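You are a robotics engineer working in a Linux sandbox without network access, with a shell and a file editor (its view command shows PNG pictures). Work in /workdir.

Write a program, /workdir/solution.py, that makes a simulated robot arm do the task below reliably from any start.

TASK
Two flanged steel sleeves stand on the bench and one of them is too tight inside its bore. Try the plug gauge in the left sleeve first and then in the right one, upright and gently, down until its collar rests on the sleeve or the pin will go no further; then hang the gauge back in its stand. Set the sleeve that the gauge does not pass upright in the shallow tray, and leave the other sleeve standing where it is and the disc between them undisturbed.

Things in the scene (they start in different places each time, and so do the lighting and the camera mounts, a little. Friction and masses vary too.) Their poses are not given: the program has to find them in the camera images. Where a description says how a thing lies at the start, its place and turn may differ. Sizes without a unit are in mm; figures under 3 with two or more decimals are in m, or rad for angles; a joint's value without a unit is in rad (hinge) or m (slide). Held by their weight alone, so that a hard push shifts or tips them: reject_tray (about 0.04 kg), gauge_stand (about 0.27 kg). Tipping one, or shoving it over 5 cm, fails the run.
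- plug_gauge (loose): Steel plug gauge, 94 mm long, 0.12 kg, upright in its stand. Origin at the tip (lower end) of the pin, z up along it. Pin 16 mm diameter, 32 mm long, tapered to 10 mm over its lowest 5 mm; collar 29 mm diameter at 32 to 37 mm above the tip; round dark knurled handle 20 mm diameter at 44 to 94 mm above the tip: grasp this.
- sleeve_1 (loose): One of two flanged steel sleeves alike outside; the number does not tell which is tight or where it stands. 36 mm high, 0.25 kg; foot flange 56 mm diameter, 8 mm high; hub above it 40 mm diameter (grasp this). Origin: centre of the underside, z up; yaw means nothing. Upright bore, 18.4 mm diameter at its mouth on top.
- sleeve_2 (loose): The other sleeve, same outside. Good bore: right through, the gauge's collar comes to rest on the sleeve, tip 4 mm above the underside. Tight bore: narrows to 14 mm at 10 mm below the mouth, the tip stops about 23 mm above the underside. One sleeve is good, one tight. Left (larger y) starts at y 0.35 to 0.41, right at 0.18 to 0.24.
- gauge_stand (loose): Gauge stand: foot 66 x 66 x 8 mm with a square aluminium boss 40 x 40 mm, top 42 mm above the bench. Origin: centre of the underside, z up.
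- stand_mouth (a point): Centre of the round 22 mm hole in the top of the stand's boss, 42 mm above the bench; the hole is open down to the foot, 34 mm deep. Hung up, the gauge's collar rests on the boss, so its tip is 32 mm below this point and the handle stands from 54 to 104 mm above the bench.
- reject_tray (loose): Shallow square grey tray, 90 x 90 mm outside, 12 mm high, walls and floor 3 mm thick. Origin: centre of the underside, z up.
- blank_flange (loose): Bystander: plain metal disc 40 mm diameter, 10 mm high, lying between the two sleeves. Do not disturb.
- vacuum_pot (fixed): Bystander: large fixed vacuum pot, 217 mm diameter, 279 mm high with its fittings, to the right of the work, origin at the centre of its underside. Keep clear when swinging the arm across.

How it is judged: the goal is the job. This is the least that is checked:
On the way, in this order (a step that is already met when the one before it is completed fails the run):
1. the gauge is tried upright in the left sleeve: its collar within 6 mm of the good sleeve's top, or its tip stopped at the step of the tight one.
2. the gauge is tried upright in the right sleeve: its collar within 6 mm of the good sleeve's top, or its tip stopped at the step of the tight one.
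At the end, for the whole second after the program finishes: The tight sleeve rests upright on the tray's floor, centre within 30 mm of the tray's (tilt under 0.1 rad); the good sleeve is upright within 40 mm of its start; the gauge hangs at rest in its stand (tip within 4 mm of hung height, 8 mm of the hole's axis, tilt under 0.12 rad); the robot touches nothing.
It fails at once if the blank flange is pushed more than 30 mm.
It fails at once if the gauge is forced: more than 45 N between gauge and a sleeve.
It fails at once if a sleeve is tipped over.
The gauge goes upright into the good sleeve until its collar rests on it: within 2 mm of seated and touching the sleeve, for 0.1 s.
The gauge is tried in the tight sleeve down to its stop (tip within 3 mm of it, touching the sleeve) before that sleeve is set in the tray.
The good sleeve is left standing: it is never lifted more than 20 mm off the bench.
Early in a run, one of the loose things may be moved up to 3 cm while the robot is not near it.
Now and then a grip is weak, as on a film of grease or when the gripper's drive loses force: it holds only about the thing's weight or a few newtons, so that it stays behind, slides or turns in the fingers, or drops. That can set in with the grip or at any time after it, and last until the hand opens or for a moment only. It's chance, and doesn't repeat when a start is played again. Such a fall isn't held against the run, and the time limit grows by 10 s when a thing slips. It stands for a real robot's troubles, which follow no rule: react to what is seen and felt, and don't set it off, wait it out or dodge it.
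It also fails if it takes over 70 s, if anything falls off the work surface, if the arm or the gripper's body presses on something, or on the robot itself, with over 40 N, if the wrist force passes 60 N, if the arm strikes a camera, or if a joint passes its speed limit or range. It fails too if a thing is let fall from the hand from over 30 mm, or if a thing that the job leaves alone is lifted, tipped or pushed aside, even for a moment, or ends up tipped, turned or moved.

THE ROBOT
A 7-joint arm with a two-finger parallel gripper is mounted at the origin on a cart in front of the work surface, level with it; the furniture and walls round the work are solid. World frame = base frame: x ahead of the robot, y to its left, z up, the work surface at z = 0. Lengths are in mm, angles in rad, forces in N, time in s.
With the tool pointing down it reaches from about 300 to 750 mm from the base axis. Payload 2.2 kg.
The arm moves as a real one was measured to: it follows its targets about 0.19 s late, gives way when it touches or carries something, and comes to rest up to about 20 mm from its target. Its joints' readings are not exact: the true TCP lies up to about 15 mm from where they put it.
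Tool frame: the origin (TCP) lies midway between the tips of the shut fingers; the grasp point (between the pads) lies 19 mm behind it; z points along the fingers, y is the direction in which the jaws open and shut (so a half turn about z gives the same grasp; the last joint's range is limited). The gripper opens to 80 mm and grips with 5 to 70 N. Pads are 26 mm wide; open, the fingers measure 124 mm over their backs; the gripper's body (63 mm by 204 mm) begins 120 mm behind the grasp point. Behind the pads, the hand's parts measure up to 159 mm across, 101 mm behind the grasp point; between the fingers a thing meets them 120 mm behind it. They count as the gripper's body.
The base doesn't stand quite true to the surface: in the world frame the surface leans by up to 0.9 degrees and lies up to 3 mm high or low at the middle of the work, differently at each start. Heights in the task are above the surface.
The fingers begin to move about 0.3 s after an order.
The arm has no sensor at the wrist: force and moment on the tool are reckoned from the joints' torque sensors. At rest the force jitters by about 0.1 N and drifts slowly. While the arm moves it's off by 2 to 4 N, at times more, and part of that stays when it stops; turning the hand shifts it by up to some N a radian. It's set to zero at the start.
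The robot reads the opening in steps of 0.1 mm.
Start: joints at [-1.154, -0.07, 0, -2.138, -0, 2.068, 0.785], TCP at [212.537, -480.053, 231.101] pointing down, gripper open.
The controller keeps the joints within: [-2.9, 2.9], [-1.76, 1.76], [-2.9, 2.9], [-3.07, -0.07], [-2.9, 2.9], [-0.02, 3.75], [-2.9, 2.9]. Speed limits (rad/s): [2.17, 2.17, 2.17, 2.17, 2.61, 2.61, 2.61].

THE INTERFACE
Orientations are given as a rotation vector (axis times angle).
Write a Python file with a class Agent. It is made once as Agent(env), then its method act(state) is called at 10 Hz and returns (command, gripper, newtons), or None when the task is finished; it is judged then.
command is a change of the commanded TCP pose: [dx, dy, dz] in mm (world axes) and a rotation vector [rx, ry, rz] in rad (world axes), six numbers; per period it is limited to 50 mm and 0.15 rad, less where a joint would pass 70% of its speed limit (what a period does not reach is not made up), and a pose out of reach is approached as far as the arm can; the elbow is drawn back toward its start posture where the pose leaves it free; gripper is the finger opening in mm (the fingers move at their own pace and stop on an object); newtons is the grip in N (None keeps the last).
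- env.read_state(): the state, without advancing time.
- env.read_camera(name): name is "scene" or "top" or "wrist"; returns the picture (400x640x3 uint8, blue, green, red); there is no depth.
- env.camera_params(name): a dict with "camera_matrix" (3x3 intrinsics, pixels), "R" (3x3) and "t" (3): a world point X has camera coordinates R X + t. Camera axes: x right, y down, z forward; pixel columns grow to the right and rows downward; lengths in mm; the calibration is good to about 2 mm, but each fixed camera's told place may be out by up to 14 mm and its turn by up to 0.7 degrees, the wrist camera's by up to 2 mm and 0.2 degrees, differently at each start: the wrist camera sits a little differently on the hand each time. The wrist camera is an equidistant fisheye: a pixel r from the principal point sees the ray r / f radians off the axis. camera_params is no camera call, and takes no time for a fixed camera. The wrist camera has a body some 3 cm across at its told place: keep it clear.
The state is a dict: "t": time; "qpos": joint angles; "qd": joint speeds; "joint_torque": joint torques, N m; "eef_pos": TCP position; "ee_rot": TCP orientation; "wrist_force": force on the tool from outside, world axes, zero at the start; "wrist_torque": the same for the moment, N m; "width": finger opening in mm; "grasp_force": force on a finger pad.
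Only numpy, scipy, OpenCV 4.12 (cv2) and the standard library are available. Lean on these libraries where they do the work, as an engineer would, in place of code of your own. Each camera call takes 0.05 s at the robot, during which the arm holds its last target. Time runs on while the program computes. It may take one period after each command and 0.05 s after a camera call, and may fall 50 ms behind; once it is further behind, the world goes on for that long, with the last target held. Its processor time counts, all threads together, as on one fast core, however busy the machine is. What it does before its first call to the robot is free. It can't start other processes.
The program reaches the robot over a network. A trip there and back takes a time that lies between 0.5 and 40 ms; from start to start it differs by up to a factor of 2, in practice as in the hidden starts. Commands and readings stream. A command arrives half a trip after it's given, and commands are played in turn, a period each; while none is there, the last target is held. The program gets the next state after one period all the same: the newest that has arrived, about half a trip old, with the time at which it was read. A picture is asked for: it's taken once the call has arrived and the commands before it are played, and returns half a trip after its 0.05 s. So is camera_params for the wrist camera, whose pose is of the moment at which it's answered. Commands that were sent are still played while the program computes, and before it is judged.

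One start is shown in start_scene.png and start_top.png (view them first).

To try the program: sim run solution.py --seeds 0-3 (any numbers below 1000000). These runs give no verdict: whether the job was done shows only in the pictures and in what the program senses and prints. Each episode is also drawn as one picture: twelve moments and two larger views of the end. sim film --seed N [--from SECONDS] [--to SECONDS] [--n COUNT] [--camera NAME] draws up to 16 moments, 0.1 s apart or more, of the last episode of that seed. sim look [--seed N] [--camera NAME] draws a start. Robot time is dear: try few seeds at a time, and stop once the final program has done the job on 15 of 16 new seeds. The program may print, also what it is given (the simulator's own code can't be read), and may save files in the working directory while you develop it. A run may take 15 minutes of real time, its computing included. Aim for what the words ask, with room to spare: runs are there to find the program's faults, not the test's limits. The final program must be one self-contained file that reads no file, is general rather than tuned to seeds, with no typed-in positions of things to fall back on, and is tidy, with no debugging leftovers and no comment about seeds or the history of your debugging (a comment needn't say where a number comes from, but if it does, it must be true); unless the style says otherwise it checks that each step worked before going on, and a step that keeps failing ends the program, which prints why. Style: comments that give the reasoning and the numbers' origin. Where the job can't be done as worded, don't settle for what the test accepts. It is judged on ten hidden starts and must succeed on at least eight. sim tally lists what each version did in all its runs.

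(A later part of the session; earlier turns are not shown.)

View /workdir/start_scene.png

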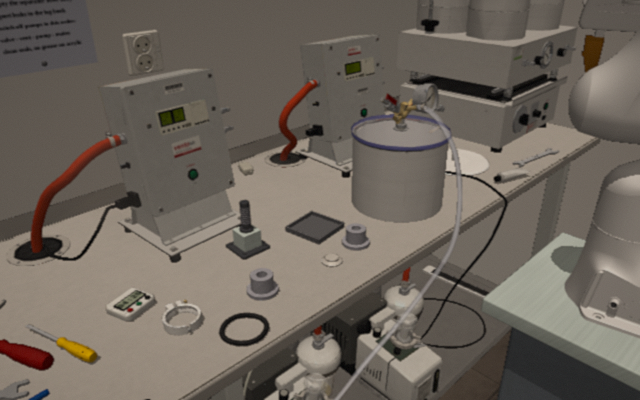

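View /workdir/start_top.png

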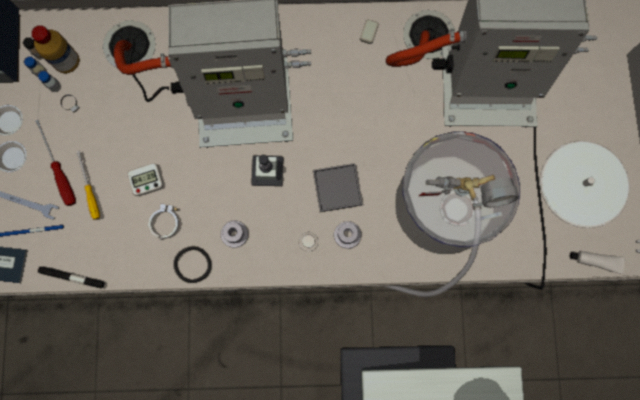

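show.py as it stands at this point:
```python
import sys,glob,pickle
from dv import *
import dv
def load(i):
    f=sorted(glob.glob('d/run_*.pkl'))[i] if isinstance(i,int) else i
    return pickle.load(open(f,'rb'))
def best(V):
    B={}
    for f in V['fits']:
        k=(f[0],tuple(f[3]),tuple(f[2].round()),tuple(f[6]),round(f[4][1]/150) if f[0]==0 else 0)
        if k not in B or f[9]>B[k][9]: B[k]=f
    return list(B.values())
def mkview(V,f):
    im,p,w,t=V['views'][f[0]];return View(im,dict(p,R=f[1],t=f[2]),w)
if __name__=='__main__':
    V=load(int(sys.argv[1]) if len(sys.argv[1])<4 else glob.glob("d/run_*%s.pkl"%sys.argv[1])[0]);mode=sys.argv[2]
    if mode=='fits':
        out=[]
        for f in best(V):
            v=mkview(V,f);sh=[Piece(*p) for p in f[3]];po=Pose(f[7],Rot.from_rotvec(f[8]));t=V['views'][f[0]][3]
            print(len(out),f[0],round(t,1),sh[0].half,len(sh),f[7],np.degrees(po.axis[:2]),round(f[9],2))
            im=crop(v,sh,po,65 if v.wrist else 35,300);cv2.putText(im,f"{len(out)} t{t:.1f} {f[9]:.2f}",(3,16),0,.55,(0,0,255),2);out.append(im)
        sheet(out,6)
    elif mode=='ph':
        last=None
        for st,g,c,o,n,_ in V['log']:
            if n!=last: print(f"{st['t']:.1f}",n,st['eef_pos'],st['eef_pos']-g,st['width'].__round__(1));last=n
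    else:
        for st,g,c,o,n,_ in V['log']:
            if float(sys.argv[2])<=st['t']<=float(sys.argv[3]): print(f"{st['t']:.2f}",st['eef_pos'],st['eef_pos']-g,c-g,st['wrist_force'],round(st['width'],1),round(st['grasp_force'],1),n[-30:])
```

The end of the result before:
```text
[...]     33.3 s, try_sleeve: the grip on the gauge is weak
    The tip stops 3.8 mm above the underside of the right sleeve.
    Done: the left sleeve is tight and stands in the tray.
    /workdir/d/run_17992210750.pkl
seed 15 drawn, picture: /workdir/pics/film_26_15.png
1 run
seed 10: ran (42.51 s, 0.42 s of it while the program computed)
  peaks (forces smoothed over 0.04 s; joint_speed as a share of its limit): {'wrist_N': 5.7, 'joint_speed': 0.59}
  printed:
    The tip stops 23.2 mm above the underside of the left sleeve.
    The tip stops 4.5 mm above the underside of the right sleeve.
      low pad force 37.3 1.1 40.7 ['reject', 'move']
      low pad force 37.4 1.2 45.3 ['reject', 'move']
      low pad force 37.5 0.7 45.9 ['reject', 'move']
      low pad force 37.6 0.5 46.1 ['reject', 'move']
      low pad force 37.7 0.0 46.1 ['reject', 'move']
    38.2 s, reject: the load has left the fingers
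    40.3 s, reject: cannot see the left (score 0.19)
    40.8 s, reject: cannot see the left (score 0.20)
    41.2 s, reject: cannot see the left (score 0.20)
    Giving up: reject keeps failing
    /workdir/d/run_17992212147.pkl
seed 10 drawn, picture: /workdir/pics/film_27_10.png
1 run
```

```bash
cd /workdir; python3 show.py 10750 fits | sed -n 9,40p;  python3 show.py 10750 ph | sed -n '8,62p' | cut -c1-150 | sed 's/persist.//'; python3 show.py 12147 36.8 38.4 | cut -c1-120; python3 -c "
from show import *
V=load('d/run_17992212147.pkl');cv2.imwrite('m2.png',V['views'][-1][0])"
```

View /workdir/m.png

View /workdir/m2.png

```text
8 2 6.8 33 5 [562.7 414.    0.7] [0. 0.] 0.88
9 2 6.8 14.5 3 [563.2 413.8  10.7] [-1.9  0.4] 0.86
10 3 10.0 14.5 3 [ 0.1 -3.4 50.3] [ 2.2 -0. ] 0.81
11 4 12.5 33 5 [562.2 412.3   1.1] [0. 0.] 0.87
12 4 12.5 14.5 3 [562.7 410.3  11.1] [-1.8  0.3] 0.85
13 5 15.1 14.5 3 [ 0.1 -3.2 48.6] [3.1 0. ] 0.88
14 6 16.2 14.5 3 [ 0.1 -3.3 48.9] [3.1 0. ] 0.75
15 7 17.6 14.5 3 [ 0.1 -3.3 48.5] [3.1 0. ] 0.81
16 7 17.6 28 3 [399.5 330.8   0.7] [0. 0.] 0.8
17 8 18.6 14.5 3 [ 0.1 -3.3 48.5] [3.1 0. ] 0.82
18 8 18.6 28 3 [398.5 330.7   1.1] [0. 0.] 0.77
19 9 21.2 14.5 3 [ 0.1 -3.3 48.5] [3.1 0. ] 0.86
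20 10 24.4 28 3 [401.3 328.1   1.1] [0. 0.] 0.58
21 10 24.4 14.5 3 [404.7 328.3   5.1] [ 0.1 -0.4] 0.42
22 10 24.4 14.5 3 [398.9 329.2  23.8] [11.4  0.2] 0.81
23 11 27.6 14.5 3 [ 1.8 -2.7 49.5] [ 0.1 -0. ] 0.69
24 12 28.9 14.5 3 [ 1.8 -2.7 43.5] [ 0.1 -0. ] 0.44
25 12 28.9 14.5 3 [-3.3 -3.1 52.9] [3.5 0. ] 0.69
26 13 32.0 14.5 3 [-3.3 -3.2 53. ] [3.5 0. ] 0.82
27 14 35.0 28 3 [401.3 326.7   1.1] [0. 0.] 0.62
28 14 35.0 14.5 3 [406.4 325.3   5.1] [-0.1 -0.1] 0.4
29 14 35.0 14.5 3 [401.3 326.5  23.8] [10.6 -0.1] 0.82
30 15 38.1 14.5 3 [ 1.9 -2.7 50.2] [ 0.4 -0. ] 0.72
31 16 39.5 14.5 3 [ 1.9 -2.7 49.6] [ 0.4 -0. ] 0.68
32 17 41.6 14.5 3 [ 1.9 -2.7 49.5] [ 0.4 -0. ] 0.73
33 17 41.6 28 3 [409.5 122.5   0.5] [0. 0.] 0.76
34 18 45.1 14.5 3 [ 1.9 -2.8 49.7] [ 0.4 -0. ] 0.83
35 19 48.4 28 3 [408.5 122.2   0.5] [0. 0.] 0.67
36 19 48.4 14.5 3 [408.9 120.9   4.5] [-0.7  1. ] 0.88
37 19 48.4 14.5 3 [409.3 122.5  23.4] [-1.9  0.9] 0.78
38 20 51.7 14.5 3 [ 1.9 -3.1 50.4] [2.7 0. ] 0.89
39 21 52.9 14.5 3 [ 1.9 -3.  50.8] [2.7 0. ] 0.77
8.9 try_sleeve/insert/draw_gauge/take_gauge/grasp/set_fingers/hold [561.6 413.9  61. ] [ 0.  -0.3  0.3] 64.0
10.1 try_sleeve/insert/draw_gauge/move [561.1 415.   60.8] [-0.7  0.8  0.2] 18.4
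11.0 try_sleeve/insert/draw_gauge/hold [565.1 415.2  97.8] [ 1.6  1.  -9. ] 16.4
11.2 try_sleeve/insert/draw_gauge/take_gauge/travel/rise_to/move [566.6 415.8 110.2] [ 0.   0.  -2.3] 1.0
11.8 try_sleeve/insert/draw_gauge/take_gauge/travel/move [569.3 416.9 131.1] [ 0.   1.3 -9.6] 25.2
12.3 try_sleeve/insert/draw_gauge/take_gauge/settle/hold [583.5 411.4 143.2] [-9.2 -2.7  2.5] 63.8
12.6 try_sleeve/insert/draw_gauge/take_gauge/align/move [589.5 413.7 139.4] [-1.7 -0.2 -0.1] 64.0
13.9 try_sleeve/insert/draw_gauge/take_gauge/align/settle/hold [559.5 409.2  68.3] [-1.7 -1.4  7.2] 64.0
14.2 try_sleeve/insert/draw_gauge/take_gauge/grasp/set_fingers/hold [561.  410.3  59.6] [-0.2 -0.3 -1.4] 64.0
15.2 try_sleeve/insert/draw_gauge/move [561.2 410.9  62.1] [-0.3  0.2  1.1] 15.7
16.1 try_sleeve/insert/draw_gauge/hold [566.7 411.2  93.9] [  2.9   0.6 -11.7] 15.7
16.4 try_sleeve/insert/look_at/travel/move [567.5 411.8 106.1] [7.1 2.9 0.6] 15.7
17.4 try_sleeve/insert/look_at/settle/hold [457.9 362.  104.8] [15.8  9.4 -0.6] 15.7
17.7 try_sleeve/insert/look_at/travel/move [440.4 350.7 106.4] [-0.4  0.3  1. ] 15.7
18.3 try_sleeve/insert/look_at/settle/hold [435.5 340.7 101.8] [ 6.   9.9 -3.5] 15.7
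18.7 try_sleeve/insert/seat_gauge/align/move [429.1 330.9 106.2] [ 1.7 -0.1  1.6] 15.7
19.3 try_sleeve/insert/seat_gauge/align/settle/hold [407.5 332.4  96.9] [ 6.4 -1.5  2.2] 15.7
19.6 try_sleeve/insert/seat_gauge/lower_to_touch [402.  333.8  94.5] [ 0.8 -0.1  2.3] 15.7
21.0 try_sleeve/insert/seat_gauge/lower_to_touch/hold [402.  334.3  71.1] [0.9 0.3 9. ] 15.7
21.3 try_sleeve/insert/seat_gauge/release/set_fingers/hold [402.  334.2  71.1] [0. 0. 0.] 15.7
22.6 try_sleeve/insert/draw_gauge/take_gauge/travel/rise_to/move [402.1 334.3  71.5] [ 0.1  0.1 -1.5] 80.0
23.7 try_sleeve/insert/draw_gauge/take_gauge/travel/move [401.8 334.7 148.2] [-3.   0.9 -5.9] 80.0
24.2 try_sleeve/insert/draw_gauge/take_gauge/settle/hold [419.8 330.5 154.9] [-8.7 -0.2  0.7] 80.0
24.5 try_sleeve/insert/draw_gauge/take_gauge/align/move [425.1 330.8 153.9] [-3.1  0.1  0.6] 80.0
26.2 try_sleeve/insert/draw_gauge/take_gauge/align/settle/hold [411.9 331.8  78. ] [3.  2.5 5.2] 80.0
26.6 try_sleeve/insert/draw_gauge/take_gauge/grasp/set_fingers/hold [409.7 329.5  72.2] [ 0.8  0.2 -0.6] 80.0
27.7 try_sleeve/insert/draw_gauge/move [409.4 329.8  72.3] [ 0.8  0.4 -0.6] 15.7
28.8 try_sleeve/insert/draw_gauge/hold [398.7 332.3  98.3] [-0.4  3.1 -8.4] 15.7
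29.0 try_sleeve/insert/draw_gauge/seat_gauge/align/move [399.1 332.1 108.5] [-0.3  2.6  3. ] 15.7
29.6 try_sleeve/insert/draw_gauge/seat_gauge/align/settle/hold [396.2 326.4 104.1] [-5.  -4.8  5. ] 15.7
30.4 try_sleeve/insert/draw_gauge/seat_gauge/lower_to_touch [400.6 331.   99.4] [-0.6 -0.1  2.6] 15.7
31.8 try_sleeve/insert/draw_gauge/seat_gauge/lower_to_touch/hold [401.1 331.   75.7] [-0.2 -0.1  9. ] 15.7
32.1 try_sleeve/insert/draw_gauge/seat_gauge/release/set_fingers/hold [401.1 331.1  75.5] [0. 0. 0.] 15.7
33.3 try_sleeve/insert/draw_gauge/take_gauge/travel/rise_to/move [401.2 331.1  75.7] [ 0.1  0.  -2. ] 80.0
34.3 try_sleeve/insert/draw_gauge/take_gauge/travel/move [401.  331.9 148. ] [-3.3  1.2 -6.1] 80.0
34.8 try_sleeve/insert/draw_gauge/take_gauge/settle/hold [420.8 327.9 154.8] [-10.4  -0.1   0.7] 80.0
35.1 try_sleeve/insert/draw_gauge/take_gauge/align/move [427.9 327.9 154.2] [-3.  -0.1  0.8] 80.0
36.8 try_sleeve/insert/draw_gauge/take_gauge/align/settle/hold [413.3 328.   77.8] [2.7 1.6 4.9] 80.0
37.1 try_sleeve/insert/draw_gauge/take_gauge/grasp/set_fingers/hold [411.9 326.6  72.9] [ 1.4  0.2 -0.1] 80.0
38.2 try_sleeve/insert/draw_gauge/move [410.9 326.6  73.1] [0.7 0.2 0. ] 15.7
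39.4 try_sleeve/insert/draw_gauge/hold [401.9 328.   96.8] [  0.2   1.5 -10.4] 15.7
39.6 try_sleeve/insert/look_at/travel/move [401.9 328.1 108.2] [0.  3.6 1. ] 15.7
41.4 try_sleeve/insert/look_at/settle/hold [429.9 103.6 107.4] [-2.2  7.   0.4] 15.7
41.7 try_sleeve/insert/seat_gauge/align/move [431.1  96.4 107.4] [ 0.1 -1.7  1. ] 15.7
42.5 try_sleeve/insert/seat_gauge/align/settle/hold [417.2 117.7  98.1] [ 4.3 -4.2  2.5] 15.7
42.8 try_sleeve/insert/seat_gauge/lower_to_touch [412.9 121.8  95.7] [-0.1 -0.1  2.5] 15.7
44.9 try_sleeve/insert/seat_gauge/lower_to_touch/hold [412.5 122.8  54.5] [-0.5  0.9  9. ] 15.7
45.2 try_sleeve/insert/seat_gauge/release/set_fingers/hold [412.5 122.8  54.4] [0. 0. 0.] 15.7
46.5 hang_gauge/insert/draw_gauge/take_gauge/travel/rise_to/move [412.7 122.5  54.6] [ 0.2 -0.4 -1.8] 80.0
47.6 hang_gauge/insert/draw_gauge/take_gauge/travel/move [412.1 122.8 147.1] [-1.9  2.6 -6.4] 80.0
48.1 hang_gauge/insert/draw_gauge/take_gauge/settle/hold [421.4 107.  153.6] [-5.3  9.   0.1] 80.0
48.5 hang_gauge/insert/draw_gauge/take_gauge/align/move [425.8  98.3 153.4] [-0.2 -0.5  1.4] 80.0
50.2 hang_gauge/insert/draw_gauge/take_gauge/align/settle/hold [407.8 120.9  62.3] [-0.5 -0.8  7.8] 80.0
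50.7 hang_gauge/insert/draw_gauge/take_gauge/grasp/set_fingers/hold [408.8 121.1  54.9] [ 0.5 -0.6  0.4] 80.0
51.8 hang_gauge/insert/draw_gauge/move [408.9 121.2  55. ] [ 0.4 -0.2  0.5] 15.7
36.87 [410.  321.2  19.6] [ -2.8  -1.3 -20.2] [-4.1 -3.6 12.7] [ 1.6  0.4 -2.1] 37.7 40.0 persist/reject/move
36.97 [411.  321.6  25.1] [ -1.8  -0.8 -14.7] [ 1.6  0.1 10.1] [ 1.6  0.8 -1.8] 37.7 40.0 persist/reject/hold
37.07 [412.5 322.3  32.2] [-0.4 -0.2 -7.6] [0.6 0.  9. ] [ 1.   1.3 -1.9] 37.7 40.0 persist/reject/hold
37.17 [414.4 323.4  38.2] [-0.3  2.7 -1.6] [ 1.1 -1.4  4.1] [ 0.9  1.4 -1.1] 37.7 40.0 persist/reject/move
37.33 [415.  323.9  40.1] [-4.8  8.4  0.3] [ 2.1 -0.2  3.3] [ 0.7  1.8 -1. ] 40.7 1.1 persist/reject/move
37.43 [414.7 322.6  39.8] [-12.8  14.9  -0. ] [2.  0.9 3.4] [0.6 4.  1.2] 45.3 1.2 persist/reject/move
37.53 [415.3 319.4  39.5] [-22.2  21.7  -0.2] [2.9 1.6 3.5] [0.  2.8 1.3] 45.9 0.7 persist/reject/move
37.63 [418.9 315.1  40.1] [-30.2  29.    0.3] [3.5 1.2 2.9] [-0.4  2.7  0.4] 46.1 0.5 persist/reject/move
37.73 [425.9 307.9  41.3] [-35.9  34.6   1.5] [3.4 1.2 2.1] [ 0.2  3.3 -0.2] 46.1 0.0 persist/reject/move
37.83 [436.3 297.   42.2] [-38.7  36.9   2.4] [2.8 2.3 1.6] [-0.4  2.3  0.5] 46.1 0.0 persist/reject/move
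37.93 [448.5 283.5  42.5] [-39.8  36.8   3.4] [4.5 4.9 1.3] [ 1.7  2.3 -0.2] 40.6 0.0 persist/reject/move
38.03 [461.4 269.6  42.3] [-39.5  35.5   3.8] [2.7 4.3 1.8] [ 0.3  1.8 -1.2] 31.1 0.0 persist/reject/move
38.13 [475.2 257.1  41.7] [-37.3  34.6   3.9] [1.8 3.  2.2] [-0.4  1.6 -0.2] 21.2 0.0 persist/reject/move
38.23 [488.1 244.9  40.7] [ 0.   0.  -2.1] [-8.5  3.4 10.3] [1.8 1.  0.4] 11.2 0.0 ct/look_at/travel/rise_to/move
38.33 [499.1 232.4  39.8] [ 11.1 -12.5  -8.8] [-13.4  11.5  11.2] [ 1.   0.9 -0.2] 2.3 0.0 ct/look_at/travel/rise_to/mov
```

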